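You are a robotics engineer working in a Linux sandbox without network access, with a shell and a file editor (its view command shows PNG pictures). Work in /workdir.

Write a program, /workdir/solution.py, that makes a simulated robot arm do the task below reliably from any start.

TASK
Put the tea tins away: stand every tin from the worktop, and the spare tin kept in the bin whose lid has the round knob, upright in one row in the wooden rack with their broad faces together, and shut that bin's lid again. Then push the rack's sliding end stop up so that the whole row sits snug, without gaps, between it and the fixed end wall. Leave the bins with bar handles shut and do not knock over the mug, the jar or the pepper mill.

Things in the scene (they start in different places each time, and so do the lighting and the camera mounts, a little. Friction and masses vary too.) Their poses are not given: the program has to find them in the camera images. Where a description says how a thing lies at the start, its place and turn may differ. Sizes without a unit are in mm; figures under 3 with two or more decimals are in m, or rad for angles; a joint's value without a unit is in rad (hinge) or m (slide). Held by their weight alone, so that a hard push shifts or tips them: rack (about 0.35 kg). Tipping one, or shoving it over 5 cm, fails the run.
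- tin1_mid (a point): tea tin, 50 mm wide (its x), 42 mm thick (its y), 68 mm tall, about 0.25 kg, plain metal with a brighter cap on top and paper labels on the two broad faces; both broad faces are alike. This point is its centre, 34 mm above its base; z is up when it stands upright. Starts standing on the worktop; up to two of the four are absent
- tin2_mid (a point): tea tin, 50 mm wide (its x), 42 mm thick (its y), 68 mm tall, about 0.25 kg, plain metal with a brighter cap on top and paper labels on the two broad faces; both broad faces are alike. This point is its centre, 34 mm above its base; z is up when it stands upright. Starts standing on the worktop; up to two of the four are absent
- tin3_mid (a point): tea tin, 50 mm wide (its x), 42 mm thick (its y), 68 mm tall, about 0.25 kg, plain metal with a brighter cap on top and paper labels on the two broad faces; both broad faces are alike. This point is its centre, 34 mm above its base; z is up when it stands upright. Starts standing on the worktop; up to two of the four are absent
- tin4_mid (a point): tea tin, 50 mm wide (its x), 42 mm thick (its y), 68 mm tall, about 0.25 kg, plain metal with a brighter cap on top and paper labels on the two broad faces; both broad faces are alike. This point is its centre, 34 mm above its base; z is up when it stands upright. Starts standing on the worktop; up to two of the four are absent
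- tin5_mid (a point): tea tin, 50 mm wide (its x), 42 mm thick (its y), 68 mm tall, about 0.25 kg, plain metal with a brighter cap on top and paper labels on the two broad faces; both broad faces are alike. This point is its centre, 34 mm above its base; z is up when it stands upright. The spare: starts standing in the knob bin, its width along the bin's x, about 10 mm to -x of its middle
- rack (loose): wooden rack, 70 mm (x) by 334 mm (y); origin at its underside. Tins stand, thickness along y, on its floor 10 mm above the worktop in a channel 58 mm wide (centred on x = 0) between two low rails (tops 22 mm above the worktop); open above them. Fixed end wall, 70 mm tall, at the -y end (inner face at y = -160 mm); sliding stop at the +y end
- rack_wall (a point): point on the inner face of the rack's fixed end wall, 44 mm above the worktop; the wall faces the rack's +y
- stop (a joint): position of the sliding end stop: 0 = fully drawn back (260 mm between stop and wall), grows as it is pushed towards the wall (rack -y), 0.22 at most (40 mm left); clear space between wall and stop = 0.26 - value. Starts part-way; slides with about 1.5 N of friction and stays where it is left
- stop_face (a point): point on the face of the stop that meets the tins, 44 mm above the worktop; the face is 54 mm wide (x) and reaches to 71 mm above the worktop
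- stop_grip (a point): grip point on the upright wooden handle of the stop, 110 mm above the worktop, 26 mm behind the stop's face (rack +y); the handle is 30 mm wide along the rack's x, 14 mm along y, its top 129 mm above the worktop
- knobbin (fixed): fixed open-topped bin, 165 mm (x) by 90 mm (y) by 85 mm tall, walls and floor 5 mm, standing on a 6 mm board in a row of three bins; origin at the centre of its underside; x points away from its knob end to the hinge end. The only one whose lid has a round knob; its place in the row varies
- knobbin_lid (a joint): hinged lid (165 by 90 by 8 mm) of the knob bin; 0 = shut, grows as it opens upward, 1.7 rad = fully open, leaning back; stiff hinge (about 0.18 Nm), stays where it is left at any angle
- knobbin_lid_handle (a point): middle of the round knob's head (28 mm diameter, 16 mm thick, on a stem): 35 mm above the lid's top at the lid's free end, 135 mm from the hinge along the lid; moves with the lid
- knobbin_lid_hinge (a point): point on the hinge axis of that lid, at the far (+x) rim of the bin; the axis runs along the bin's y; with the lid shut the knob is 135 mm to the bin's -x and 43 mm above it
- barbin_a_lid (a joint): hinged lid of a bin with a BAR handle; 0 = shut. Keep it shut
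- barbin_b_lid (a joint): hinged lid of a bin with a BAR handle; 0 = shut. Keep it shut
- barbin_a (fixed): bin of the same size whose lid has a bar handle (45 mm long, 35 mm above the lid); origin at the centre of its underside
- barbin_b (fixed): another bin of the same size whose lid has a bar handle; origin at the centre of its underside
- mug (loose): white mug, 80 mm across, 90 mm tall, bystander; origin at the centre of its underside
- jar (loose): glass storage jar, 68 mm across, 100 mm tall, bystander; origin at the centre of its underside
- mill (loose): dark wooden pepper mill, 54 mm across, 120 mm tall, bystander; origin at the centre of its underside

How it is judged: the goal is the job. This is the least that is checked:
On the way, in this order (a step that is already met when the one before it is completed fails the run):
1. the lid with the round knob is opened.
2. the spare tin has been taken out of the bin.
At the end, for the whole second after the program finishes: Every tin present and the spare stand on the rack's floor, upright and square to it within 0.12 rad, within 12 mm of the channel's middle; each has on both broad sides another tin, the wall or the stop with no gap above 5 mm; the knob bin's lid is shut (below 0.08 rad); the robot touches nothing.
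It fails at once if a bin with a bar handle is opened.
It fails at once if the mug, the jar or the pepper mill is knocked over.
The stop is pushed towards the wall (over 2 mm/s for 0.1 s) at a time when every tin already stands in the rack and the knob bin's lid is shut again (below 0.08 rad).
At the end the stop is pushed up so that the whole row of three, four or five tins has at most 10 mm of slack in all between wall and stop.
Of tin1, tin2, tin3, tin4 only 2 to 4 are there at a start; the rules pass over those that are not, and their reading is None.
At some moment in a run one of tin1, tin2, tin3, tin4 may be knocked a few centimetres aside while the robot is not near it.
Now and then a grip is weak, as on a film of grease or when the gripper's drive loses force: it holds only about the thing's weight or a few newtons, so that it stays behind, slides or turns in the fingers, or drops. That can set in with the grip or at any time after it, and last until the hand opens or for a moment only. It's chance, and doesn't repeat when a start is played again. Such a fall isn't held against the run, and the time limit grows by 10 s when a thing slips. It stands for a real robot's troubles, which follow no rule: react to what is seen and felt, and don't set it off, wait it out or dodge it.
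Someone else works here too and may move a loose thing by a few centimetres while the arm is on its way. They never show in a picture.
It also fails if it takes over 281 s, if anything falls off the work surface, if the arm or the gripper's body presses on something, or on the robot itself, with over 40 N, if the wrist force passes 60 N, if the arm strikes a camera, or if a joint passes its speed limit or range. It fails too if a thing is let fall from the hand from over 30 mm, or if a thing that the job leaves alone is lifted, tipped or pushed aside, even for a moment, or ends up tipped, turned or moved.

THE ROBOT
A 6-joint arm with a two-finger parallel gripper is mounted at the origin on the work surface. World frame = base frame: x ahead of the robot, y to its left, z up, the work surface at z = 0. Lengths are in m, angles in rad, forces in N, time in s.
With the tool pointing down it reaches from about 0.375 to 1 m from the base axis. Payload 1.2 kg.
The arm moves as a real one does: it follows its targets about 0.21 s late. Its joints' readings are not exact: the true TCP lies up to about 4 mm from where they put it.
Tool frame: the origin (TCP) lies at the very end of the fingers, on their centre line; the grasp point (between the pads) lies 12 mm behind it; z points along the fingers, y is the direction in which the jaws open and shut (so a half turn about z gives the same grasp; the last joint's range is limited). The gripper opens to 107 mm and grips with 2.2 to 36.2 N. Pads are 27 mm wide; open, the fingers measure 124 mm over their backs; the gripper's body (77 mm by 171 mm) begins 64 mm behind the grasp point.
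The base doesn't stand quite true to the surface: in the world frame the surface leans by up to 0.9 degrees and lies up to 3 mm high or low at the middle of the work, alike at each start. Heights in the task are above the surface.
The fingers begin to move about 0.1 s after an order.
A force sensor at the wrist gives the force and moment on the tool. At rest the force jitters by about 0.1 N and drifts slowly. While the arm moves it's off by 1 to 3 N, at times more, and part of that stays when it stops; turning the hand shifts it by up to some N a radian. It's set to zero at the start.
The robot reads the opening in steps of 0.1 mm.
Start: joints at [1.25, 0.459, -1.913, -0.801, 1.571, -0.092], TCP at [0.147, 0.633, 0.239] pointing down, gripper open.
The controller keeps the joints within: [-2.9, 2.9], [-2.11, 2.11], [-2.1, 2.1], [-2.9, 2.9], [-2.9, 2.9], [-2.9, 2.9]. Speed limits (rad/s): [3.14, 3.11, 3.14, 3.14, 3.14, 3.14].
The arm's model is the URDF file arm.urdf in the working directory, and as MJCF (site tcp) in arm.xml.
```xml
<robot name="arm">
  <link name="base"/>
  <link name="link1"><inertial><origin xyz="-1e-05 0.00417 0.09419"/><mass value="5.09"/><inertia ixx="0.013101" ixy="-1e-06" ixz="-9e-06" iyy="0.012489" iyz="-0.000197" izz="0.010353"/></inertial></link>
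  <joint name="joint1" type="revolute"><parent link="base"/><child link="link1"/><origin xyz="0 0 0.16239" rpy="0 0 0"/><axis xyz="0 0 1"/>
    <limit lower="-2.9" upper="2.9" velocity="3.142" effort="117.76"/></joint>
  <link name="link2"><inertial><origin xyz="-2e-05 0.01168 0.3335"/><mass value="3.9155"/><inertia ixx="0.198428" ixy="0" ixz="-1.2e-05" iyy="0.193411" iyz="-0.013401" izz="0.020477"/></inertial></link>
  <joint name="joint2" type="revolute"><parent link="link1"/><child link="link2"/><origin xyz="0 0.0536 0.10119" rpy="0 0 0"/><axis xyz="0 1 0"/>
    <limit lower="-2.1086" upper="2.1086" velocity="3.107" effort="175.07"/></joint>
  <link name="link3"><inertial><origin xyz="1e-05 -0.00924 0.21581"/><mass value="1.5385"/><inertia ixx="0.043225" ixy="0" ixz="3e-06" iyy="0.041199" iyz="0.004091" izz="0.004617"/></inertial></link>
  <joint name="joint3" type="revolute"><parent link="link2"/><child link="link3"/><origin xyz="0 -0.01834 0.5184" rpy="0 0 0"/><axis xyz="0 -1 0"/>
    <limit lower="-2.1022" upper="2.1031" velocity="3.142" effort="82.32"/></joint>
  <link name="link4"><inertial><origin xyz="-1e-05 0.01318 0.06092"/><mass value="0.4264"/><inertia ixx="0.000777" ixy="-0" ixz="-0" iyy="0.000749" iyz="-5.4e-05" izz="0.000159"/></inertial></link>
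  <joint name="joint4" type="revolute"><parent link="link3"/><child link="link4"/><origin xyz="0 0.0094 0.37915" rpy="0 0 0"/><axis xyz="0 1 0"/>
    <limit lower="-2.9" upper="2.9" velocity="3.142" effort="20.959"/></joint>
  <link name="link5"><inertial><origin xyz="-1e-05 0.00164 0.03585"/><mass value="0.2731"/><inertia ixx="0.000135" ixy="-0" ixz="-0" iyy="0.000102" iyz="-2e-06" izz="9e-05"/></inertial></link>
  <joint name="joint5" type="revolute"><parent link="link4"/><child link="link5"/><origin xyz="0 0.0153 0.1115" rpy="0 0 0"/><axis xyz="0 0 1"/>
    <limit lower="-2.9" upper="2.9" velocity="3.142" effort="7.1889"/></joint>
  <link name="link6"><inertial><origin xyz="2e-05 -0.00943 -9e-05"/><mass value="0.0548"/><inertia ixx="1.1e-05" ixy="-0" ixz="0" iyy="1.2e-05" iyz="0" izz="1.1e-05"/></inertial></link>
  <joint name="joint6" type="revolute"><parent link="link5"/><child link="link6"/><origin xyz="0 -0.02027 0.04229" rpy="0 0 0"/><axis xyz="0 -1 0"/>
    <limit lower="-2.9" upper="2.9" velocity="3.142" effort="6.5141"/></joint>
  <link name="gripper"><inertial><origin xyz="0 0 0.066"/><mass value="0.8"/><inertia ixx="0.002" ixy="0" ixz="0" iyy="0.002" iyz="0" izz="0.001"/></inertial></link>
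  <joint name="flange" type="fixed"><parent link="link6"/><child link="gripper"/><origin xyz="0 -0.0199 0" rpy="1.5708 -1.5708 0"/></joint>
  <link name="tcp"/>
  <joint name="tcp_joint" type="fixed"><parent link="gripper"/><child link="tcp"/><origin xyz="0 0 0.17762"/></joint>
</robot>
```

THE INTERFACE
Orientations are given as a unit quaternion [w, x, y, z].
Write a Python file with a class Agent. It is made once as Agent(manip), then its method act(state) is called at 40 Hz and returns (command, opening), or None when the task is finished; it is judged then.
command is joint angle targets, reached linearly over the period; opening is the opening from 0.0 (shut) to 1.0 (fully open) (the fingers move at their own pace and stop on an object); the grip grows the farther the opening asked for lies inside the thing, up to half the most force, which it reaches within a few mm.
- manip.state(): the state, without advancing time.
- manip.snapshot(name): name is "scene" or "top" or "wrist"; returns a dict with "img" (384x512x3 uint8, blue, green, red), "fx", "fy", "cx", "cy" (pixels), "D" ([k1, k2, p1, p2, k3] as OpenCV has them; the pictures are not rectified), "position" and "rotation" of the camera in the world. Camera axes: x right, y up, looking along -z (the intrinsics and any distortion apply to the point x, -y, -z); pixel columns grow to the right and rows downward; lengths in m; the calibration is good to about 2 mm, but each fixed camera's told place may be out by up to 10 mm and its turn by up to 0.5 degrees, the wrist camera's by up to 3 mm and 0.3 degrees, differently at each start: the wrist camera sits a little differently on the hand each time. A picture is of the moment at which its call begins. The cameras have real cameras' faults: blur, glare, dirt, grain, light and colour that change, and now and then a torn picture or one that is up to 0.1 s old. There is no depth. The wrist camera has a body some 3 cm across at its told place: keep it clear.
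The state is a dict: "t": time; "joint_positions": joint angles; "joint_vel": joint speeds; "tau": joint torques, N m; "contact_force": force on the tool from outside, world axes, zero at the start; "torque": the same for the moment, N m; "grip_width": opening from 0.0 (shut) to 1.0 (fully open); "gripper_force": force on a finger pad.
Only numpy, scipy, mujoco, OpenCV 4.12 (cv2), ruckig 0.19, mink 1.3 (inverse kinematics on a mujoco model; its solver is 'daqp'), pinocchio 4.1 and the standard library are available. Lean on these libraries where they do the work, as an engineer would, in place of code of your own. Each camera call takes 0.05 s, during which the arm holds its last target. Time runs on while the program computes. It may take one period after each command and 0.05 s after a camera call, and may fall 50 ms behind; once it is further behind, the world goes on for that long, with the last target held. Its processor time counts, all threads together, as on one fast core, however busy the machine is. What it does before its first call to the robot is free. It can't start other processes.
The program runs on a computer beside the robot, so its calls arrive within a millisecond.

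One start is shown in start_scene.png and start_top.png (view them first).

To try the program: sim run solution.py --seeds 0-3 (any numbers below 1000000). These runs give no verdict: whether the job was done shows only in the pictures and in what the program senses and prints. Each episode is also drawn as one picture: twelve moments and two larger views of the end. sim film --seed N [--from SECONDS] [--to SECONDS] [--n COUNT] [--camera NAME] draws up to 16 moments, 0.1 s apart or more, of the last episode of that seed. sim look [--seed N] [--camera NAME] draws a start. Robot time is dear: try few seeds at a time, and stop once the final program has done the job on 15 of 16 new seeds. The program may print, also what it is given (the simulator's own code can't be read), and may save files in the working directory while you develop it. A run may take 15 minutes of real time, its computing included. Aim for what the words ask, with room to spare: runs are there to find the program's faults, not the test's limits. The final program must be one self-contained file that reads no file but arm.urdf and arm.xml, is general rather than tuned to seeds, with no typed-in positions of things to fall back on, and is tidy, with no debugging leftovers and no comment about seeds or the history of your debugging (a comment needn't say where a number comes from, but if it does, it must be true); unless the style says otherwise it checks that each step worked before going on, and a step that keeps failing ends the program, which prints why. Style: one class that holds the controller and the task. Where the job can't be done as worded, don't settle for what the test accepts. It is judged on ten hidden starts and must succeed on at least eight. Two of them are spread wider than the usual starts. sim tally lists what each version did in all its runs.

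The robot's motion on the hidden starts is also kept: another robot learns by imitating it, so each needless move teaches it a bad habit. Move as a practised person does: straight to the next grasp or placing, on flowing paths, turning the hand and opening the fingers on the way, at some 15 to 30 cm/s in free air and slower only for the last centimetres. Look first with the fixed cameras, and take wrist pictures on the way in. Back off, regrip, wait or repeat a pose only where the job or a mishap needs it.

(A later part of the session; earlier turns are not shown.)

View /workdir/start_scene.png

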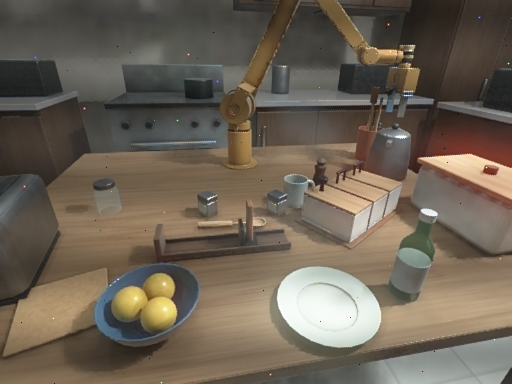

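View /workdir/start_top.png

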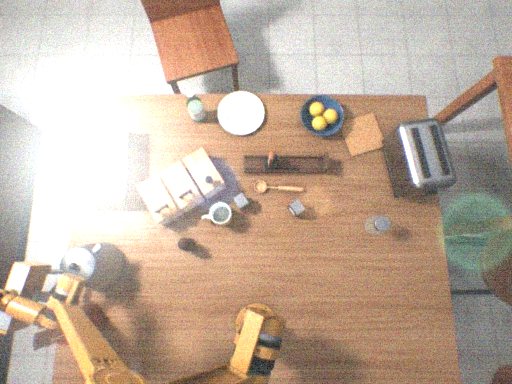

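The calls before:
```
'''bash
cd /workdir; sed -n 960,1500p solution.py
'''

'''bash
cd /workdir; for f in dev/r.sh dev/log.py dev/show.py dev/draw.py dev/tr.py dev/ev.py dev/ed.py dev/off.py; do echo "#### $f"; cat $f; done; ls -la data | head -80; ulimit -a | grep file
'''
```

```text
        if self.in_bin(point):
            return BIN_FLOOR
        for T, half, height in ((self.bins, (0.0825, 0.145), 0.099), (self.rack, (0.02, 0.16), RACK_FLOOR)):
            if (np.abs(apply(np.linalg.inv(T), point))[:2] < half).all():
                return height
        return 0.0

    def spot_tins(self, view, centre, rest, tiles):
        """Tins resting in one way that a wrist picture shows about a place, other than those in the row."""
        step, yaws, height = 0.003, np.arange(24) * np.pi / 24, self.support(centre)
        if self.in_bin(centre):
            view.blocks += [(self.bin, box((-0.0825, 0.0825), y, (0, HINGE[2]))) for y in ((-0.15, -0.04), (0.04, 0.15))]
        half = tiles * TILE * step / 2
        area = [(c - half, c + half - step) for c in centre[:2]]
        scores = yield from scan(view.coarse, rest.outline, area, yaws, step, height)
        best = scores.max(0)
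        spots = np.moveaxis(np.indices(best.shape), 0, -1) * step + centre[:2] - half
        for T in self.row:
            best[apart(spots, (self.rack @ T)[:3, 3]) < 0.03] = 0
        found, twin = [], np.pi / 2 if rest.size[2] > 0.06 else np.pi
        while len(found) <= tiles and best.max() > 0.33:
            i, j = np.unravel_index(best.argmax(), best.shape)
            best[apart(spots, spots[i, j]) < 0.038] = 0
            T = standing(*spots[i, j], yaws[scores[:, i, j].argmax()], height)
            T = raised(view, T, rest, self.support(T[:3, 3]) - height)
            fits = [refine(view, rest.shape, T @ frame(rotvec=(0, 0, a)), (0.005, 0.005, 0, 0, 0, 0.1)) for a in (0, twin)]
            found.append(max((new_tin(T, rest, tin_score(view, rest, T)) for T in fits), key=lambda t: t.score))
            yield BUSY
        return [tin for tin in found if tin.score > 0.42]

    def see_tins(self, view, target):
        """Update the tin to be taken and all that stands close by, any of which may have been moved."""
        centre = target.pose[:3, 3]
        for b in self.bystanders:
            if not target.seen and apart(b.pose[:3, 3], centre) < 0.15:
                T, score = best_match([view.coarse], b.shape, [b.pose], square_grid(0.045, 0.002))
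                b.pose = T if score > 0.55 else b.pose
        tiles = 1 if target.seen or self.in_bin(centre) else 3
        found = [f for f in (yield from self.spot_tins(view, centre, UPRIGHT, tiles)) if f.score > 0.5]
        known = [t for t in self.tins if t is target or t.rest is UPRIGHT and apart(t.pose[:3, 3], centre) < 0.05 * tiles]
        costs = np.array([[min(apart(t.pose[:3, 3], f.pose[:3, 3]), 0.09) for f in found] for t in known])
        target.seen, matched = False, set()
        for i, j in zip(*linear_sum_assignment(costs)):
            if costs[i, j] < (0.09 if found[j].score > 0.6 else 0.025):
                known[i].pose, known[i].score = found[j].pose, 1.0
                target.seen |= known[i] is target
                matched.add(j)
        for j, tin in enumerate(found):
            if j not in matched and tin.score > 0.65 and len(self.tins) + len(self.row) < 5 and all(
                    apart(t.pose[:3, 3], tin.pose[:3, 3]) > 0.07 for t in self.tins):
                self.tins.append(tin)
        return target.seen

    def grasp_pose(self, tin, grip):
        """Jaws across the tin's x, or its y if crosswise, with the least turn of the hand."""
        T = tin.pose @ frame(rotvec=(0, 0, np.pi / 2 * grip.crosswise))
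        highest = np.arctan2(T[1, 3], T[0, 3]) - 0.5
        middle = yaw_of(self.bin) - np.pi / 2 if self.in_bin(T[:3, 3]) else min(self.goal()[3], highest - np.pi / 2)
        yaw = middle + wrap(yaw_of(T) + np.pi / 2 - middle, np.pi)
        hand = T @ frame((0, grip.slide, tin.rest.size[2] - grip.depth), (-grip.lean, 0, 0))
        pose = hand_pose(hand @ hand_frame(np.r_[0, 0, 0, np.pi / 2 * np.sign(wrap(yaw - yaw_of(T))), 0, 0]), yaw)
        if self.in_bin(T[:3, 3]):
            # The folded wrist passes just over the open lid's edge: hold high and lean away from it.
            pose[2] = max(pose[2], self.bin[2, 3] + 0.061)
            pose[4:] -= 0.08 * self.bin[:2, 1]
        return pose

    def choose_grip(self, tin):
        """Set the most usual grip that keeps the hand clear of the tin's neighbours; returns its clearance."""
        if tin.rest is not UPRIGHT:
            grips = [Record(crosswise=False, width=tin.rest.size[0], lean=lean, depth=tin.rest.size[2] - 0.017, margin=margin, slide=0.008)
                     for lean in (0.7, 0.5, 0.35, 0.2, 0.0) for margin in (0.011, 0.006)]
        else:
            grips = [Record(crosswise=crosswise, width=TIN[crosswise], lean=0.0, depth=depth, margin=margin, slide=slide)
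                     for crosswise in (False, True) for slide in (0, -0.009, 0.009)
                     for depth in (0.022, 0.011) for margin in (0.008, 0.004)]
        if self.in_bin(tin.pose[:3, 3]):
            tin.grip = grips[0 if tin.rest is UPRIGHT else -1]
            return 1.0
        points, best = self.obstacles(tin), (-1.0, grips[0])
        points = points[np.argsort(apart(points, tin.pose[:3, 3]))[:700]]
        for grip in [tin.grip] * (tin.grip is not None) + grips:
            pose = self.grasp_pose(tin, grip)
            room = clearance(pose, grip.width + 2 * grip.margin, points)
            if room > best[0] and (grip.lean == 0 or self.reachable(pose) and self.reachable(backed(pose, 0.05))):
                best = room, grip
                if room > (0.002 if grip is tin.grip else 0.0035):
                    break
        tin.grip = best[1]
        return best[0]

    def next_tin(self):
        """The spare first, then any tin astray in the rack, then the nearest of those easiest to take."""
        def cost(tin):
            x, y, _ = self.in_rack_frame(tin.pose)[:3, 3]
            if self.in_bin(tin.pose[:3, 3]):
                return -2.0
            if abs(x) < 0.055 and -0.17 < y < self.stop_y:
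                return y - 1.0
            tin.grip = None
            tight = self.choose_grip(tin) < 0.0035
            return (apart(tin.pose[:3, 3], self.goal()) + 2 * tight + 1.5 * tin.grip.crosswise + (tin.score < 0.66)
                    + 0.5 * (tin.grip.slide != 0 or tin.grip.margin < 0.008 or tin.grip.depth < 0.02))
        return min(self.tins, key=cost)

    def pick(self, tin):
        """Take a tin; True if it is held."""
        def gate():
            self.choose_grip(tin)
            self.next_gap = tin.grip.width + 2 * tin.grip.margin
            return backed(self.grasp_pose(tin, tin.grip), tin.grip.depth + 0.014 + 0.008 * self.in_bin(tin.pose[:3, 3]))

        tin.seen, tin.grip = False, None
        if tin.rest is UPRIGHT and tilt_of(tin.pose) < 0.05:
            if np.linalg.norm((gate() - self.goal())[:3]) > 0.06:
                self.travel(gate() + 0.05 * UP)
            self.move(gate(), SINK, RAMP)
            if not (yield from self.home_in(lambda view: self.see_tins(view, tin), gate)):
                return False
        else:
            self.travel(gate(), lowest=0.17)
        self.move(self.grasp_pose(tin, tin.grip), SINK, RAMP)
        blocked = yield from self.press(UP[:3], 5.0, 0.1)
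        if blocked or not (yield from self.grip(tin.grip.width)):
            yield from self.release(self.gap if blocked else self.width() + 0.012)
            self.move(backed(self.goal(), 0.04), CLIMB)
            return False
        self.held = np.linalg.inv(self.tool()) @ tin.pose
        self.held[1, 3] -= apply(self.held, (0, 0, tin.rest.size[2] - 0.01))[1]     # the jaws have centred it
        if tin.rest is UPRIGHT and self.held[0, 1] > 0:                              # both broad faces are alike
            self.held = self.held @ frame(rotvec=(0, 0, np.pi))
        self.as_gripped = self.held
        self.forget(tin)
        return True

    def let_go(self, tin, gap):
        """Open the hand on a tin whose resting place then has to be looked for."""
        x, y, _ = apply(self.tool() @ self.held, (0, 0, tin.rest.size[2] / 2))
        tin.pose = standing(x, y, yaw_of(self.tool() @ self.held), self.support((x, y, 0)))
        tin.lost, self.held, self.gripped = True, None, None
        self.set_gap(gap)
        self.tins.append(tin)

    # ---- mishaps

    def recover(self, tin):
        """Find a lost tin: near where it was last, or else with the fixed cameras."""
        others = [t for t in self.tins if not t.lost]
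        found = yield from self.search_near(tin.pose[:3, 3], others)
        if found is None:
            self.travel(np.r_[self.bins[:2, 3] * 0.9, 0.28, yaw_of(self.bins) - np.pi, 0, 0])
            yield from self.arrive()
            views = [self.look(name, 3) for name in ('top', 'scene')]
            self.bystanders, tins = yield from find_loose_things(views, self.rack, self.bins, [UPRIGHT, ON_FACE, ON_SIDE])
            for candidate in tins:
                if found is None and all(apart(t.pose[:3, 3], candidate.pose[:3, 3]) > 0.05 for t in others):
                    found = yield from self.search_near(candidate.pose[:3, 3], others)
        if found is not None:
            tin.pose, tin.rest, tin.lost = found.pose, found.rest, False
        elif tin.score > 0.72:
            raise RuntimeError('a tin is lost and cannot be found')
        else:
            self.forget(tin)      # only ever a doubtful sighting

    def search_near(self, centre, others):
        """Look down on a place from close by for a tin that stands, lies or leans there."""
        yaw = min(self.goal()[3], np.arctan2(centre[1], centre[0]) - 0.5)
        for back, height in ((0.0, 0.125), (0.06, 0.19)):
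            pose = np.r_[centre[:2] - back * np.array([np.cos(yaw), np.sin(yaw)]), self.support(centre) + height, yaw, 0, 0]
            if apart(pose, self.goal()) < 0.02:
                self.move(self.goal() + (max(pose[2] - self.goal()[2], 0)) * UP, CLIMB, RAMP)
            else:
                self.travel(pose + max(self.goal()[2] - pose[2], 0) * UP if self.lid_angle > 0.3 else pose)
            yield from self.arrive(0.3)
            view, found = self.look('wrist'), []
            for rest in (UPRIGHT, ON_FACE, ON_SIDE, INVERTED):
                if rest is INVERTED or not any(f.score > 0.72 for f in found):
                    tins = yield from self.spot_tins(view, centre, rest, 3 if back == 0 else 5)
                    found += [f for f in tins if all(apart(t.pose[:3, 3], f.pose[:3, 3]) > 0.03 for t in others)]
            found.sort(key=lambda f: -f.score)
            if found and found[0].score < 0.72:
                for f in found[:3]:
                    yield from fit_leaning(view, f)
            best = max(found, key=lambda f: f.score - 0.06 * (f.rest is INVERTED), default=None)
            if best and best.score > (0.62 if back == 0 else 0.5):
                return best
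        return None

    def free_spots(self):
        """Places within easy reach where the first top view showed bare worktop and nothing stands now."""
        view, points = self.first_top_view, self.obstacles(None)
        busy = cv2.dilate(cv2.blur(np.linalg.norm(view.edges, axis=-1), (3, 3)), np.ones((21, 21)))
        spots = np.array([(r * np.cos(a), r * np.sin(a), 0) for r in np.arange(0.40, 0.57, 0.02)
                          for a in np.arange(-0.75, -0.05, 0.05)])
        room = np.array([apart(points, spot).min() for spot in spots])
        cost = sample(busy, project(view, spots)) - 3 * np.minimum(room, 0.12) + 0.3 * apart(spots, self.goal())
        return [spots[k] for k in np.argsort(cost) if room[k] > 0.06][:25]

    def plan_set_down(self, tin):
        """Hand pose that puts the held tin on a free spot: as it is if upright, else turned nearly onto its base."""
        points, size = self.obstacles(None), tin.rest.size
        low_parts = np.array([corner for b in (BODY, CAMERA) for corner in itertools.product(*b.T)])
        for turn in [0.0] if tin.rest is UPRIGHT else [1.37, 1.2]:
            height = (size[1] * np.sin(turn) + size[2] * np.cos(turn)) / 2
            tipped = frame(rotvec=(turn, 0, 0)) @ frame((0, 0, -size[2] / 2)) @ np.linalg.inv(self.held)
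            for x, y, _ in self.free_spots():
                poses = [hand_pose(standing(x, y, yaw, height) @ tipped, np.arctan2(y, x) - 0.1 - np.pi)
                         for yaw in np.arange(12) * np.pi / 6]
                for pose in sorted(poses, key=lambda p: np.linalg.norm((p - self.goal())[3:])):
                    if (apply(hand_frame(pose), low_parts)[:, 2].min() > 0.03
                            and clearance(pose, tin.grip.width + 0.03, points) > 0.012
                            and self.reachable(pose) and self.reachable(pose + 0.1 * UP)):
                        return pose
                    yield BUSY
        raise RuntimeError('there is no room to stand a tin up')

    def set_down(self, tin):
        """Put the held tin on a free spot, to be taken from there in the usual way."""
        self.shift(0.06 * UP, CLIMB)
        pose = yield from self.plan_set_down(tin)
        self.travel(pose + 0.06 * UP, 0.06, 0.17)
        self.move(pose + 0.015 * UP, SINK, RAMP)
        self.move(pose - 0.01 * UP, CREEP, RAMP)
        yield from self.pause(self.time_left() - 1.3)
        yield from self.press(UP[:3], 3.5)
        self.let_go(tin, tin.grip.width + 0.03)
        yield from self.pause(0.5)
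        self.move(backed(self.goal(), 0.05), CLIMB)
        self.shift(0.03 * UP, CLIMB, 0.2)

    # ---- the rack

    def rack_model(self):
        return assembly([(RACK_SHAPE, frame()), (STOP_SHAPE, frame((0, self.stop_y, 0))),
                         *((TIN_SHAPE, T) for T in self.row)])

    def in_rack_frame(self, pose):
        return np.linalg.inv(self.rack) @ pose

    def row_end(self):
        return self.row[-1][1, 3] + TIN[1] / 2 if self.row else WALL_Y

    def join_row(self, pose):
        """Count a tin to the row if it stands square in the channel, next in line."""
        T = self.in_rack_frame(pose)
        gap = T[1, 3] - TIN[1] / 2 - self.row_end()
        if abs(T[0, 3]) > 0.007 or not -0.005 < gap < 0.007 or abs(wrap(yaw_of(T), np.pi)) > 0.08 or tilt_of(T) > 0.08:
            return False
        self.row.append(frame((*T[:2, 3], RACK_FLOOR)))
        return True

    def see_held(self, view):
        """Update how the tin sits in the fingers, where it may have slid or turned."""
        pads = (0, 0, 0.058)
        before = view.tool @ self.as_gripped
        T = refine(view, TIN_SHAPE, before, (0.0007, 0.0007, 0.0007, 0.008, 0.01, 0.005))
        poses = [before @ about(pads, (a, b, 0)) for a in np.arange(-8, 9) * 0.05 for b in (-0.07, 0, 0.07)]
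        shifts = np.array([(x, 0, z) for x in np.arange(-0.009, 0.0091, 0.0015)
                           for z in np.arange(-0.012, 0.021, 0.002)]) @ view.tool[:3, :3].T
        moved, _ = best_match([view.coarse], TIN_SHAPE, poses, shifts)
        yield BUSY
        moved = refine(view, TIN_SHAPE, moved, (0.0007, 0.003, 0.003, 0.05, 0.03, 0.005))
        as_was, as_moved = (fit_score(view, TIN_SHAPE, pose) for pose in (T, moved))
        if as_moved > max(as_was + 0.12, 0.5):
            self.held = self.as_gripped = np.linalg.inv(view.tool) @ moved
        elif as_was > 0.35:
            self.held = np.linalg.inv(view.tool) @ T

    def see_rack(self, view):
        """Update the rack, the stop and the row; False if the rack or a tin of the row is not where it was."""
        if self.held is not None:
            yield from self.see_held(view)
            view.blocks.append((view.tool @ self.held, TIN_SHAPE.boxes[0] + [[-0.004], [0.004]]))
        model, pivot = self.rack_model(), apply(np.linalg.inv(self.rack), view.eye) * (0, 1, 0)
        poses = [self.rack @ about(pivot, (0, 0, a)) for a in np.arange(-2, 3) * 0.02]
        T, score = best_match([view.coarse], model, poses, square_grid(0.016 if self.row else 0.024, 0.002))
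        yield BUSY
        self.broken_at = None
        if score < 0.3:
            return False
        pivoted = assembly([(model, frame(-pivot))])
        self.rack = refine(view, pivoted, T @ frame(pivot), (0.004, 0.004, 0, 0, 0, 0.01)) @ frame(-pivot)
        self.see_stop(view, 0.008)
        for k, T in enumerate(self.row):
            yield BUSY
            others = [(self.rack @ U, TIN_SHAPE.boxes[0]) for U in self.row if U is not T]
            if len(shown_top(view, UPRIGHT, self.rack @ T)) >= 6:
                seen = self.see_racked_tin(view, *(self.rack @ T)[:2, 3], others)
                if seen is None or abs(wrap(yaw_of(seen) - yaw_of(self.rack), np.pi)) > 0.1:
                    self.broken_at = k
                    return False
                seen = self.in_rack_frame(seen)
                if apart(seen[:3, 3], T[:3, 3]) > 0.0015:
                    self.row[k] = frame((*seen[:2, 3], RACK_FLOOR))
        return True

    def see_racked_tin(self, view, x, y, blocks):
        """Pose of a tin that stands in the channel within a few millimetres of a place, if there is one."""
        T = standing(x, y, yaw_of(self.rack), RACK_FLOOR)
        T, _ = best_match([view.coarse], TIN_SHAPE, [T], square_grid(0.006, 0.001), blocks)
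        T = refine(view, TIN_SHAPE, T, (0.002, 0.002, 0, 0, 0, 0.04), blocks)
        return T if tin_score(view, UPRIGHT, T, blocks) > 0.42 else None

    def break_up_row(self):
        """Take the tins from a knocked one onward off the row, to be found and put back."""
        print(f'The row was found disturbed at {self.now:.1f} s.')
        for T in self.row[self.broken_at:]:
            self.tins.append(new_tin(self.rack @ T))
            self.tins[-1].lost = True
        self.row, self.broken_at = self.row[:self.broken_at], None

    def see_stop(self, view, reach):
        blocks = [(self.rack @ T, TIN_SHAPE.boxes[0]) for T in self.row[-1:]]
        shifts = np.arange(-reach, reach, 0.001)[:, None] * self.rack[:3, 1]
        T, score = best_match([view.coarse], STOP_SHAPE, [self.rack @ frame((0, self.stop_y, 0))], shifts, blocks)
        if score > 0.4:
            T = refine(view, STOP_SHAPE, T, (0.001, 0.002, 0, 0, 0, 0), blocks)
            self.stop_y = self.in_rack_frame(T)[1, 3]
        return score > 0.4

    def find_rack_again(self):
        """After the rack has been moved: look for it about its old place with the fixed cameras."""
        views = [self.look(name) for name in ('top', 'scene')]
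        poses = [self.rack @ frame(rotvec=(0, 0, a)) for a in np.arange(-10, 11) * 0.03]
        T, score = best_match(views, self.rack_model(), poses, square_grid(0.07, 0.005))
        if score < 0.2:
            raise RuntimeError('the rack cannot be found')
        self.rack = T

    def place_pose(self, gap, height):
        """Hand pose that holds the tin upright over the next place in the row."""
        slot = frame((0, self.row_end() + TIN[1] / 2 + gap, RACK_FLOOR + height))
        return hand_pose(self.rack @ slot @ np.linalg.inv(self.held), -np.pi / 2)

    def place(self, tin):
        """Stand the held tin at the end of the row and check that it stands there."""
        def gate():
            return self.place_pose(PLACING_GAP, TIN[2] + 0.014)

        for _ in range(4):
            self.travel(gate() + 0.033 * UP, self.held[2, 3])
            self.move(gate(), SINK, RAMP)
            seen = yield from self.home_in(self.see_rack, gate)
            if self.broken_at is not None:
                self.break_up_row()
                break
            elif not seen:
                self.find_rack_again()
            elif self.stop_y - self.row_end() < TIN[1] + 1.75 * PLACING_GAP:
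                break
            elif (yield from self.lower_into_rack()):
                yield from self.leave_in_rack(tin)
                return
        yield from self.set_down(tin)

    def leave_in_rack(self, tin):
        x, y, _ = (self.tool() @ self.held)[:3, 3]
        self.let_go(tin, TIN[0] + 0.018)
        yield from self.pause(0.24)
        view = self.look('wrist')
        self.clear_above = self.rack[2, 3] + RACK_FLOOR + TIN[2] + 0.004
        self.shift(0.04 * UP, CLIMB)
        T = self.see_racked_tin(view, x, y, [(self.rack @ U, TIN_SHAPE.boxes[0]) for U in self.row])
        if T is not None and self.join_row(T):
            self.forget(tin)

    def lower_into_rack(self):
        """Down beside the row, then slowly up to it and onto the floor; False if the tin lands on something else."""
        self.move(self.place_pose(PLACING_GAP, 0.017), SINK, RAMP)
        beside = self.place_pose(0.0005, 0.017) - self.goal()
        self.shift(-0.022 * UP, CREEP, RAMP)
        self.shift(beside, CREEP, self.strokes[-1].duration)
        yield from self.press(UP[:3], 3.5, 0.1)

        def height():
            return self.in_rack_frame(self.tool() @ self.held)[2, 3] - RACK_FLOOR

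        if height() > 0.005:
            yield from self.see_held(self.look('wrist'))
        return height() < 0.007

    # ---- the stop

    def pusher_pose(self, stop_y, side, height=0.098):
        """Shut fingers touching the stop's handle, from the wall's side (-1) or from behind (+1)."""
        y = stop_y + HANDLE_BEHIND + side * (0.007 + PAD_HALF)
        return np.r_[apply(self.rack, (0, y, height)), yaw_of(self.rack) - np.pi / 2, 0, 0]

    def make_room(self):
        """If the next tin would not fit, slide the stop back far enough for all that are left."""
        for _ in range(3):
            if self.stop_y - self.row_end() > TIN[1] + 2.5 * PLACING_GAP:
                return
            target = min(self.row_end() + len(self.tins) * (TIN[1] + 0.0015) + 0.018, STOP_BACK_Y - 0.002)
            self.next_gap = 0.0
            start = self.pusher_pose(self.stop_y - 0.012, -1)
            if apart(start, self.goal()) < 0.1 and abs(start[3] - self.goal()[3]) < 0.2:
                self.move(np.r_[self.goal()[:2], start[2:]], CLIMB, RAMP)
            else:
                self.travel(start)
            self.move(self.pusher_pose(target, -1), 0.08, 0.15)
            yield from self.press(-self.rack[:3, 1], 9.0, 0.15)
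            self.stop_y = self.in_rack_frame(self.tool())[1, 3] - HANDLE_BEHIND + 0.007 + PAD_HALF
            view = self.look('wrist')
            self.shift(np.r_[-0.008 * self.rack[:3, 1], 0, 0, 0], SINK)
            yield from self.see_rack(view)
        raise RuntimeError('the stop will not slide back')

    def push_stop(self):
        """Push the stop up against the row; True if the row is then seen to be snug."""
        def gate():
            return self.pusher_pose(self.stop_y + 0.012, 1, HANDLE_TOP + 0.012)

        snug = WALL_Y + len(self.row) * TIN[1]
        self.next_gap = 0.0
        self.travel(gate() + 0.01 * UP)
        self.move(gate(), SINK, RAMP)
        if not (yield from self.home_in(self.see_rack, gate)):
            self.find_rack_again() if self.broken_at is None else self.break_up_row()
            return False
        self.move(self.pusher_pose(self.stop_y + 0.012, 1), SINK, RAMP)
        self.move(self.pusher_pose(min(self.row_end() + 0.005, self.stop_y), 1), 0.07, 0.2)
        self.move(self.pusher_pose(snug - 0.002, 1), 0.02, RAMP)
        yield from self.press(self.rack[:3, 1], 12.0)
        self.shift(np.r_[0.012 * self.rack[:3, 1], 0, 0, 0], SINK)
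        self.shift(0.05 * UP, CLIMB, 0.2)
        yield from self.arrive(0.1)
        self.stop_y = snug
        self.row = [frame((T[0, 3], WALL_Y + (k + 0.5) * TIN[1], RACK_FLOOR)) for k, T in enumerate(self.row)]
        return self.measure_slack() < 0.005

    def measure_slack(self):
        """Room left between wall and stop beyond the tins' own; the scene camera sees both from the side."""
        view = self.look('scene', 3)
        poses = [self.rack @ frame(rotvec=(0, 0, a)) for a in (-0.02, 0, 0.02)]
        model = self.rack_model()
        T, _ = best_match([view], model, poses, square_grid(0.02, 0.002))
        T = refine(view, model, T, (0.003, 0.003, 0, 0, 0, 0.02))
        stop, _ = best_match([view], STOP_SHAPE, [T @ frame((0, self.stop_y, 0))], np.arange(-0.004, 0.06, 0.001)[:, None] * T[:3, 1])
        slack = (np.linalg.inv(T) @ stop)[1, 3] - self.stop_y
        self.stop_y += max(slack, 0)
        return slack
```

```text
#### dev/r.sh
for s in "$@"; do rm -f data/run_tmp.pkl; sim run ${P:-dev/log.py} --seeds $s | grep -v '^1 run'; mv data/run_tmp.pkl data/run_$s.pkl; python dev/ev.py $s $Q; done
#### dev/log.py
import pickle,time,sys
exec(open('/workdir/solution.py').read())
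Base=Agent; _refine=refine; AG=[None]
def refine(view,model,pose,freedom,blocks=(),**k):
    T=_refine(view,model,pose,freedom,blocks,**k); s=AG[0]
    f=sys._getframe(1)
    while f.f_code.co_name.startswith('<'): f=f.f_back
    if hasattr(view,'id'): s.w(1,(s.state['t'],f.f_code.co_name,view.id,vars(model),T,list(view.blocks)+list(blocks)))
    return T
class Agent(Base):
    def __init__(s,m):
        super().__init__(m); s.nv=0; s.f=open('/workdir/data/run_tmp.pkl','wb'); AG[0]=s
        for n in 'swing_lid pick place lower_into_rack recover search_near set_down make_room push_stop home_in press'.split(): s.wrapg(n)
        s.task=s.whole()
    def ev(s,*a): s.w(3,'%.2f '%s.state['t']+' '.join(str(x) for x in a))
    def wrapg(s,n):
        g=getattr(s,n)
        def f(*a,**k):
            t=s.state['t']; r=yield from g(*a,**k); x=''
            if n=='pick' : x=(vars(a[0].grip),a[0].rest.size)
            if n=='lower_into_rack': x=('base',((np.linalg.inv(s.rack)@s.tool()@s.held)[:3,3]*1e3).round(1),'held',(s.held[:3,3]*1e3).round(1),s.held[:2,2].round(3))
            if n=='place' and s.row: x=(s.row[-1][:2,3]*1e3).round(1),'stop',round(s.stop_y*1e3,1)
            if n=='swing_lid': x=s.lid_angle
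            if n=='make_room': x=s.stop_y
            if n=='search_near' and r: x=(r.rest.size,r.rest is INVERTED,round(r.score,2),r.pose[:3,3].round(3),round(tilt_of(r.pose),2)); s.ev(n,x); return r
            if s.state['t']>t and (n!='press' or r): s.ev(n,'%.2fs'%(s.state['t']-t),r,x)
            return r
        setattr(s,n,f)
    def measure_slack(s):
        r=super().measure_slack(); s.ev('slack',r); return r
    def whole(s):
        yield from s.put_tins_away()
        if EPILOGUE:
            s.ev('end'); s.next_gap=FULL_GAP
            s.travel(np.r_[apply(s.rack,(0,-.02,.19)),yaw_of(s.rack)-np.pi/2,0,0]); yield from s.arrive(.4)
            v=s.look('wrist'); bl=[(s.rack@T,TIN_SHAPE.boxes[0]) for T in s.row]
            R,_=best_match([v.coarse],RACK_SHAPE,[s.rack],square_grid(.012,.001),bl); R=refine(v,RACK_SHAPE,R,(.004,.004,0,0,0,.02),bl); o=[]
            for i,T in enumerate(s.row):
                b=bl[:i]+bl[i+1:]; A,_=best_match([v],TIN_SHAPE,[R@T],square_grid(.008,.001),b); A=refine(v,TIN_SHAPE,A,(.003,.003,0,0,0,.05),b); A2=np.linalg.inv(R)@A
                o.append((A2[0,3]*1e3,A2[1,3]*1e3,yaw_of(A2),fit_score(v,TIN_SHAPE,A,b)))
            s.rack=R; s.see_stop(v,.015); o=np.array(o)
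            print('CHECK n',len(o),'x',o[:,0].round(1),'gaps',(np.diff(np.r_[-181,o[:,1],s.stop_y*1e3+21])-42).round(1),'yaw',o[:,2].round(2),'s',o[:,3].round(2),'slack %.1f'%(s.stop_y*1e3+160-42*len(o)),'lid %.3f'%s.lid_angle)
    def w(s,k,x): pickle.dump((k,x),s.f); s.f.flush()
    def look(s,name,count=1):
        v=super().look(name,count); v.id=s.nv; s.nv+=1; s.w(2,dict(name=name,t=s.state['t'],raw=v.raw,K=v.K,R=v.R,eye=v.eye,blocks=v.blocks,tool=s.tool(),held=s.held)); return v
    def act(s,st):
        t0=time.process_time()
        try: r=super().act(st)
        except Exception:
            import traceback; print(traceback.format_exc()); r=None
        s.w(0,(st,r,time.process_time()-t0,s.tool(),s.tool(r[0]) if r else s.tool()))
        return r
EPILOGUE=True
#### dev/show.py
import sys,pickle; sys.path.insert(0,'.');sys.path.insert(0,'dev')
import solution as V
from solution import *; from draw import *
np.set_printoptions(suppress=True);L,N,Vs,E=load(sys.argv[1])
t0,t1=(float(sys.argv[2]),float(sys.argv[3])) if len(sys.argv)>3 else (0,999)
ims={};VV={}
for i,d in enumerate(Vs):
    if t0<=d['t']<=t1:
        VV[i]=make_view(d['raw'],d['K'],d['R'],d['eye']); ims[i]=d['raw'].copy(); cv2.putText(ims[i],'%.1f'%d['t'],(5,20),0,.7,(0,0,255),2)
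for t,name,i,m,T,bl in N:
    if i not in ims: continue
    v=VV[i]; sc=fit_score(v,Record(**m),T,bl); tool=Vs[i]['tool']; x=''
    if name=='see_held': H=np.linalg.inv(tool)@T; x=f'held {(H[:3,3]*1e3).round(1)} {H[:2,2].round(3)}'
    if name=='see_lid': x='ang %.3f'%np.arctan2(-T[2,0],T[2,2])
    if len(sys.argv)<5: print(f"{Vs[i]['t']:.2f} #{i} {name} s{sc:.2f}",(T[:3,3]*1e3).round(1),round(yaw_of(T),3),'tcp',(tool[:3,3]*1e3).round(0),x)
    if name!='spot_tins' or sc>.42: draw(V,ims[i],v,Record(**m),T,1,(255,0,255) if name in('see_held','see_stop') else (0,255,0),bl)
I=list(ims.values())
if len(I)>20: I=[I[int(k)] for k in np.linspace(0,len(I)-1,20)]
if I: sheet(I,4,'pics/w.png')
#### dev/draw.py
import cv2,numpy as np,pickle
def maps(d):
    K=np.array([[d['fx'],0,d['cx']],[0,d['fy'],d['cy']],[0,0,1]]); return cv2.initUndistortRectifyMap(K,np.array(d['D'],float),None,K,(512,384),cv2.CV_16SC2)
def run(g):
    try:
        while True: next(g)
    except StopIteration as e: return e.value
def draw(V,im,view,model,T,f,col=(0,255,0),blocks=()):
    p,n,w=V.outline(view,model,T[None],blocks)
    for q in V.project(view,p[0][w[0]>0]): cv2.circle(im,tuple(((q+.5)*f-.5).round().astype(int).tolist()),1,col,-1)
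def up(view,f): return cv2.resize(view.raw,None,fx=f,fy=f,interpolation=cv2.INTER_CUBIC)
def sheet(I,n,name):
    I=I+[I[0]*0]*(-len(I)%n); cv2.imwrite(name,np.vstack([np.hstack(I[i:i+n]) for i in range(0,len(I),n)]))
def load(s):
    o=[[],[],[],[]]; f=open(f'data/run_{s}.pkl','rb')
    try:
        while True: k,x=pickle.load(f); o[k].append(x)
    except Exception: return o
#### dev/tr.py
import sys; sys.path.insert(0,'dev')
from draw import *
np.set_printoptions(suppress=True,linewidth=200)
L,N,V,E=load(sys.argv[1]); k=int(sys.argv[4]) if len(sys.argv)>4 else 4
for st,r,c,T,C in [l for l in L if float(sys.argv[2])<=l[0]['t']<=float(sys.argv[3])][::k]:
    print('%.2f'%st['t'],(T[:3,3]*1e3).round(1),((C-T)[:3,3]*1e3).round(1),'F',st['contact_force'].round(1),'w %.1f/%.1f g %.1f'%(st['grip_width']*107,r[1]*107 if r else 0,st['gripper_force']),st['tau'][:4].round(1))
#### dev/ev.py
import sys; sys.path.insert(0,'dev')
from draw import *
L,N,V,E=load(sys.argv[1])
for e in E:
    if len(sys.argv)<3 or any(k in e for k in ('False','recover','search','set_down','slack','end')): print('   ',e.replace('array','').replace('np.float64',''))
print('    cpu',sorted(round(l[2],3) for l in L)[-4:])
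#### dev/ed.py
s=open('/workdir/solution.py').read()
def rep(a,b):
    global s
    assert s.count(a)>=1,a
    s=s.replace(a,b)
def between(a,b,new):
    global s
    i=s.index(a); j=s.index(b,i) if b else len(s); s=s[:i]+new+s[j:]
def save(): open('/workdir/solution.py','w').write(s)
#### dev/off.py
# offline: start survey on the captured pictures
import sys,pickle,time; sys.path.insert(0,'.');sys.path.insert(0,'dev')
from solution import *
class M:
    def __init__(s,d): s.d=d; s.i=0
    def state(s): return s.d['st']
    def snapshot(s,n): s.i+=1; return s.d[n][s.i%len(s.d[n])]
for sd in range(int(sys.argv[1]),int(sys.argv[2])):
    d=pickle.load(open(f'data/cap_{sd}.pkl','rb')); a=Agent(M(d)); a.lid_plan=None
    def g():
        yield from a.calibrate_wrist_camera(); yield from a.survey()
    a.task=g(); t=0; C=[]; low=9;tf=None;sp=0;pp=None
    while True:
        t0=time.process_time(); r=a.act(dict(d['st'],t=t)); C.append(time.process_time()-t0); t+=.025
        if r is None: break
        if a.fold and tf is None: tf=t; f=a.fold; q1=a.joints
    P=np.array([apply(a.tool(q1+f.path(u)),np.array([(0,.06,0),(0,-.06,0)]+list(itertools.product(*BODY.T)))) for u in np.linspace(0,1,30)])
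    print(sd,len(a.tins),[round(float(x.score),2) for x in a.tins],'plan',np.round(a.lid_plan,2),'t',round(tf,2),round(t,2),'cpu',round(sum(C),2),round(max(C),3),'low',P[...,2].min(1)[::4].round(2),'r',np.round(np.linalg.norm((a.rack@a.slot())[:2,3]),3))
total 487944
drwxr-xr-x 2 agent agent     4096 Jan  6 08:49 .
drwxr-xr-x 5 agent agent     4096 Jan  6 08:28 ..
-rw-r--r-- 1 agent agent 10921505 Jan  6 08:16 arm.pkl
-rw-r--r-- 1 agent agent  5311725 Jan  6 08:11 cap_0.pkl
-rw-r--r-- 1 agent agent  5311725 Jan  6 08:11 cap_1.pkl
-rw-r--r-- 1 agent agent  5311725 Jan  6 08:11 cap_10.pkl
-rw-r--r-- 1 agent agent  5311725 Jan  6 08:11 cap_11.pkl
-rw-r--r-- 1 agent agent  5311725 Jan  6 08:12 cap_12.pkl
-rw-r--r-- 1 agent agent  5311725 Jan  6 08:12 cap_13.pkl
-rw-r--r-- 1 agent agent  5311725 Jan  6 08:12 cap_14.pkl
-rw-r--r-- 1 agent agent  5311725 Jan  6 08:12 cap_15.pkl
-rw-r--r-- 1 agent agent  5311725 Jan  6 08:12 cap_16.pkl
-rw-r--r-- 1 agent agent  5311725 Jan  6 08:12 cap_17.pkl
-rw-r--r-- 1 agent agent  5311725 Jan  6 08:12 cap_18.pkl
-rw-r--r-- 1 agent agent  5311725 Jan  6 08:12 cap_19.pkl
-rw-r--r-- 1 agent agent  5311725 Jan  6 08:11 cap_2.pkl
-rw-r--r-- 1 agent agent  5311725 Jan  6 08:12 cap_20.pkl
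-rw-r--r-- 1 agent agent  5311725 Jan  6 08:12 cap_21.pkl
-rw-r--r-- 1 agent agent  5311725 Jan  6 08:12 cap_22.pkl
-rw-r--r-- 1 agent agent  5311725 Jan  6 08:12 cap_23.pkl
-rw-r--r-- 1 agent agent  5311725 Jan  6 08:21 cap_24.pkl
-rw-r--r-- 1 agent agent  5311725 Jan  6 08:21 cap_25.pkl
-rw-r--r-- 1 agent agent  5311725 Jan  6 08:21 cap_26.pkl
-rw-r--r-- 1 agent agent  5311725 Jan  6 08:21 cap_27.pkl
-rw-r--r-- 1 agent agent  5311725 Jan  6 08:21 cap_28.pkl
-rw-r--r-- 1 agent agent  5311725 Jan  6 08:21 cap_29.pkl
-rw-r--r-- 1 agent agent  5311725 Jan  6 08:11 cap_3.pkl
-rw-r--r-- 1 agent agent  5311725 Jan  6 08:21 cap_30.pkl
-rw-r--r-- 1 agent agent  5311725 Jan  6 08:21 cap_31.pkl
-rw-r--r-- 1 agent agent  5311725 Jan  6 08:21 cap_32.pkl
-rw-r--r-- 1 agent agent  5311725 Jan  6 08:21 cap_33.pkl
-rw-r--r-- 1 agent agent  5311725 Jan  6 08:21 cap_34.pkl
-rw-r--r-- 1 agent agent  5311725 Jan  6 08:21 cap_35.pkl
-rw-r--r-- 1 agent agent  5311725 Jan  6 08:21 cap_36.pkl
-rw-r--r-- 1 agent agent  5311725 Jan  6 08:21 cap_37.pkl
-rw-r--r-- 1 agent agent  5311725 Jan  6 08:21 cap_38.pkl
-rw-r--r-- 1 agent agent  5311725 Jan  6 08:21 cap_39.pkl
-rw-r--r-- 1 agent agent  5311725 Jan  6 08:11 cap_4.pkl
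-rw-r--r-- 1 agent agent  5311725 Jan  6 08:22 cap_40.pkl
-rw-r--r-- 1 agent agent  5311725 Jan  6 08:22 cap_41.pkl
-rw-r--r-- 1 agent agent  5311725 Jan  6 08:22 cap_42.pkl
-rw-r--r-- 1 agent agent  5311725 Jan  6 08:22 cap_43.pkl
-rw-r--r-- 1 agent agent  5311725 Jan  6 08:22 cap_44.pkl
-rw-r--r-- 1 agent agent  5311725 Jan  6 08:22 cap_45.pkl
-rw-r--r-- 1 agent agent  5311725 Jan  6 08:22 cap_46.pkl
-rw-r--r-- 1 agent agent  5311725 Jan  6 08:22 cap_47.pkl
-rw-r--r-- 1 agent agent  5311725 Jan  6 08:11 cap_5.pkl
-rw-r--r-- 1 agent agent  5311725 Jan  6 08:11 cap_6.pkl
-rw-r--r-- 1 agent agent  5311725 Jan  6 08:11 cap_7.pkl
-rw-r--r-- 1 agent agent  5311725 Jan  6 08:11 cap_8.pkl
-rw-r--r-- 1 agent agent  5311725 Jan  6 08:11 cap_9.pkl
-rw-r--r-- 1 agent agent       33 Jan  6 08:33 pts
-rw-r--r-- 1 agent agent 67108864 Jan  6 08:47 run_0.pkl
-rw-r--r-- 1 agent agent 67108864 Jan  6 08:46 run_1.pkl
-rw-r--r-- 1 agent agent 67108864 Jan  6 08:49 run_6.pkl
-rw-r--r-- 1 agent agent 10793797 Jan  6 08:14 sv_0.pkl
-rw-r--r-- 1 agent agent 10793797 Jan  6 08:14 sv_11.pkl
-rw-r--r-- 1 agent agent 10793797 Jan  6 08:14 sv_3.pkl
core file size              (blocks, -c) 0
file size                   (blocks, -f) unlimited
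open files                          (-n) 20000
file locks                          (-x) unlimited
```

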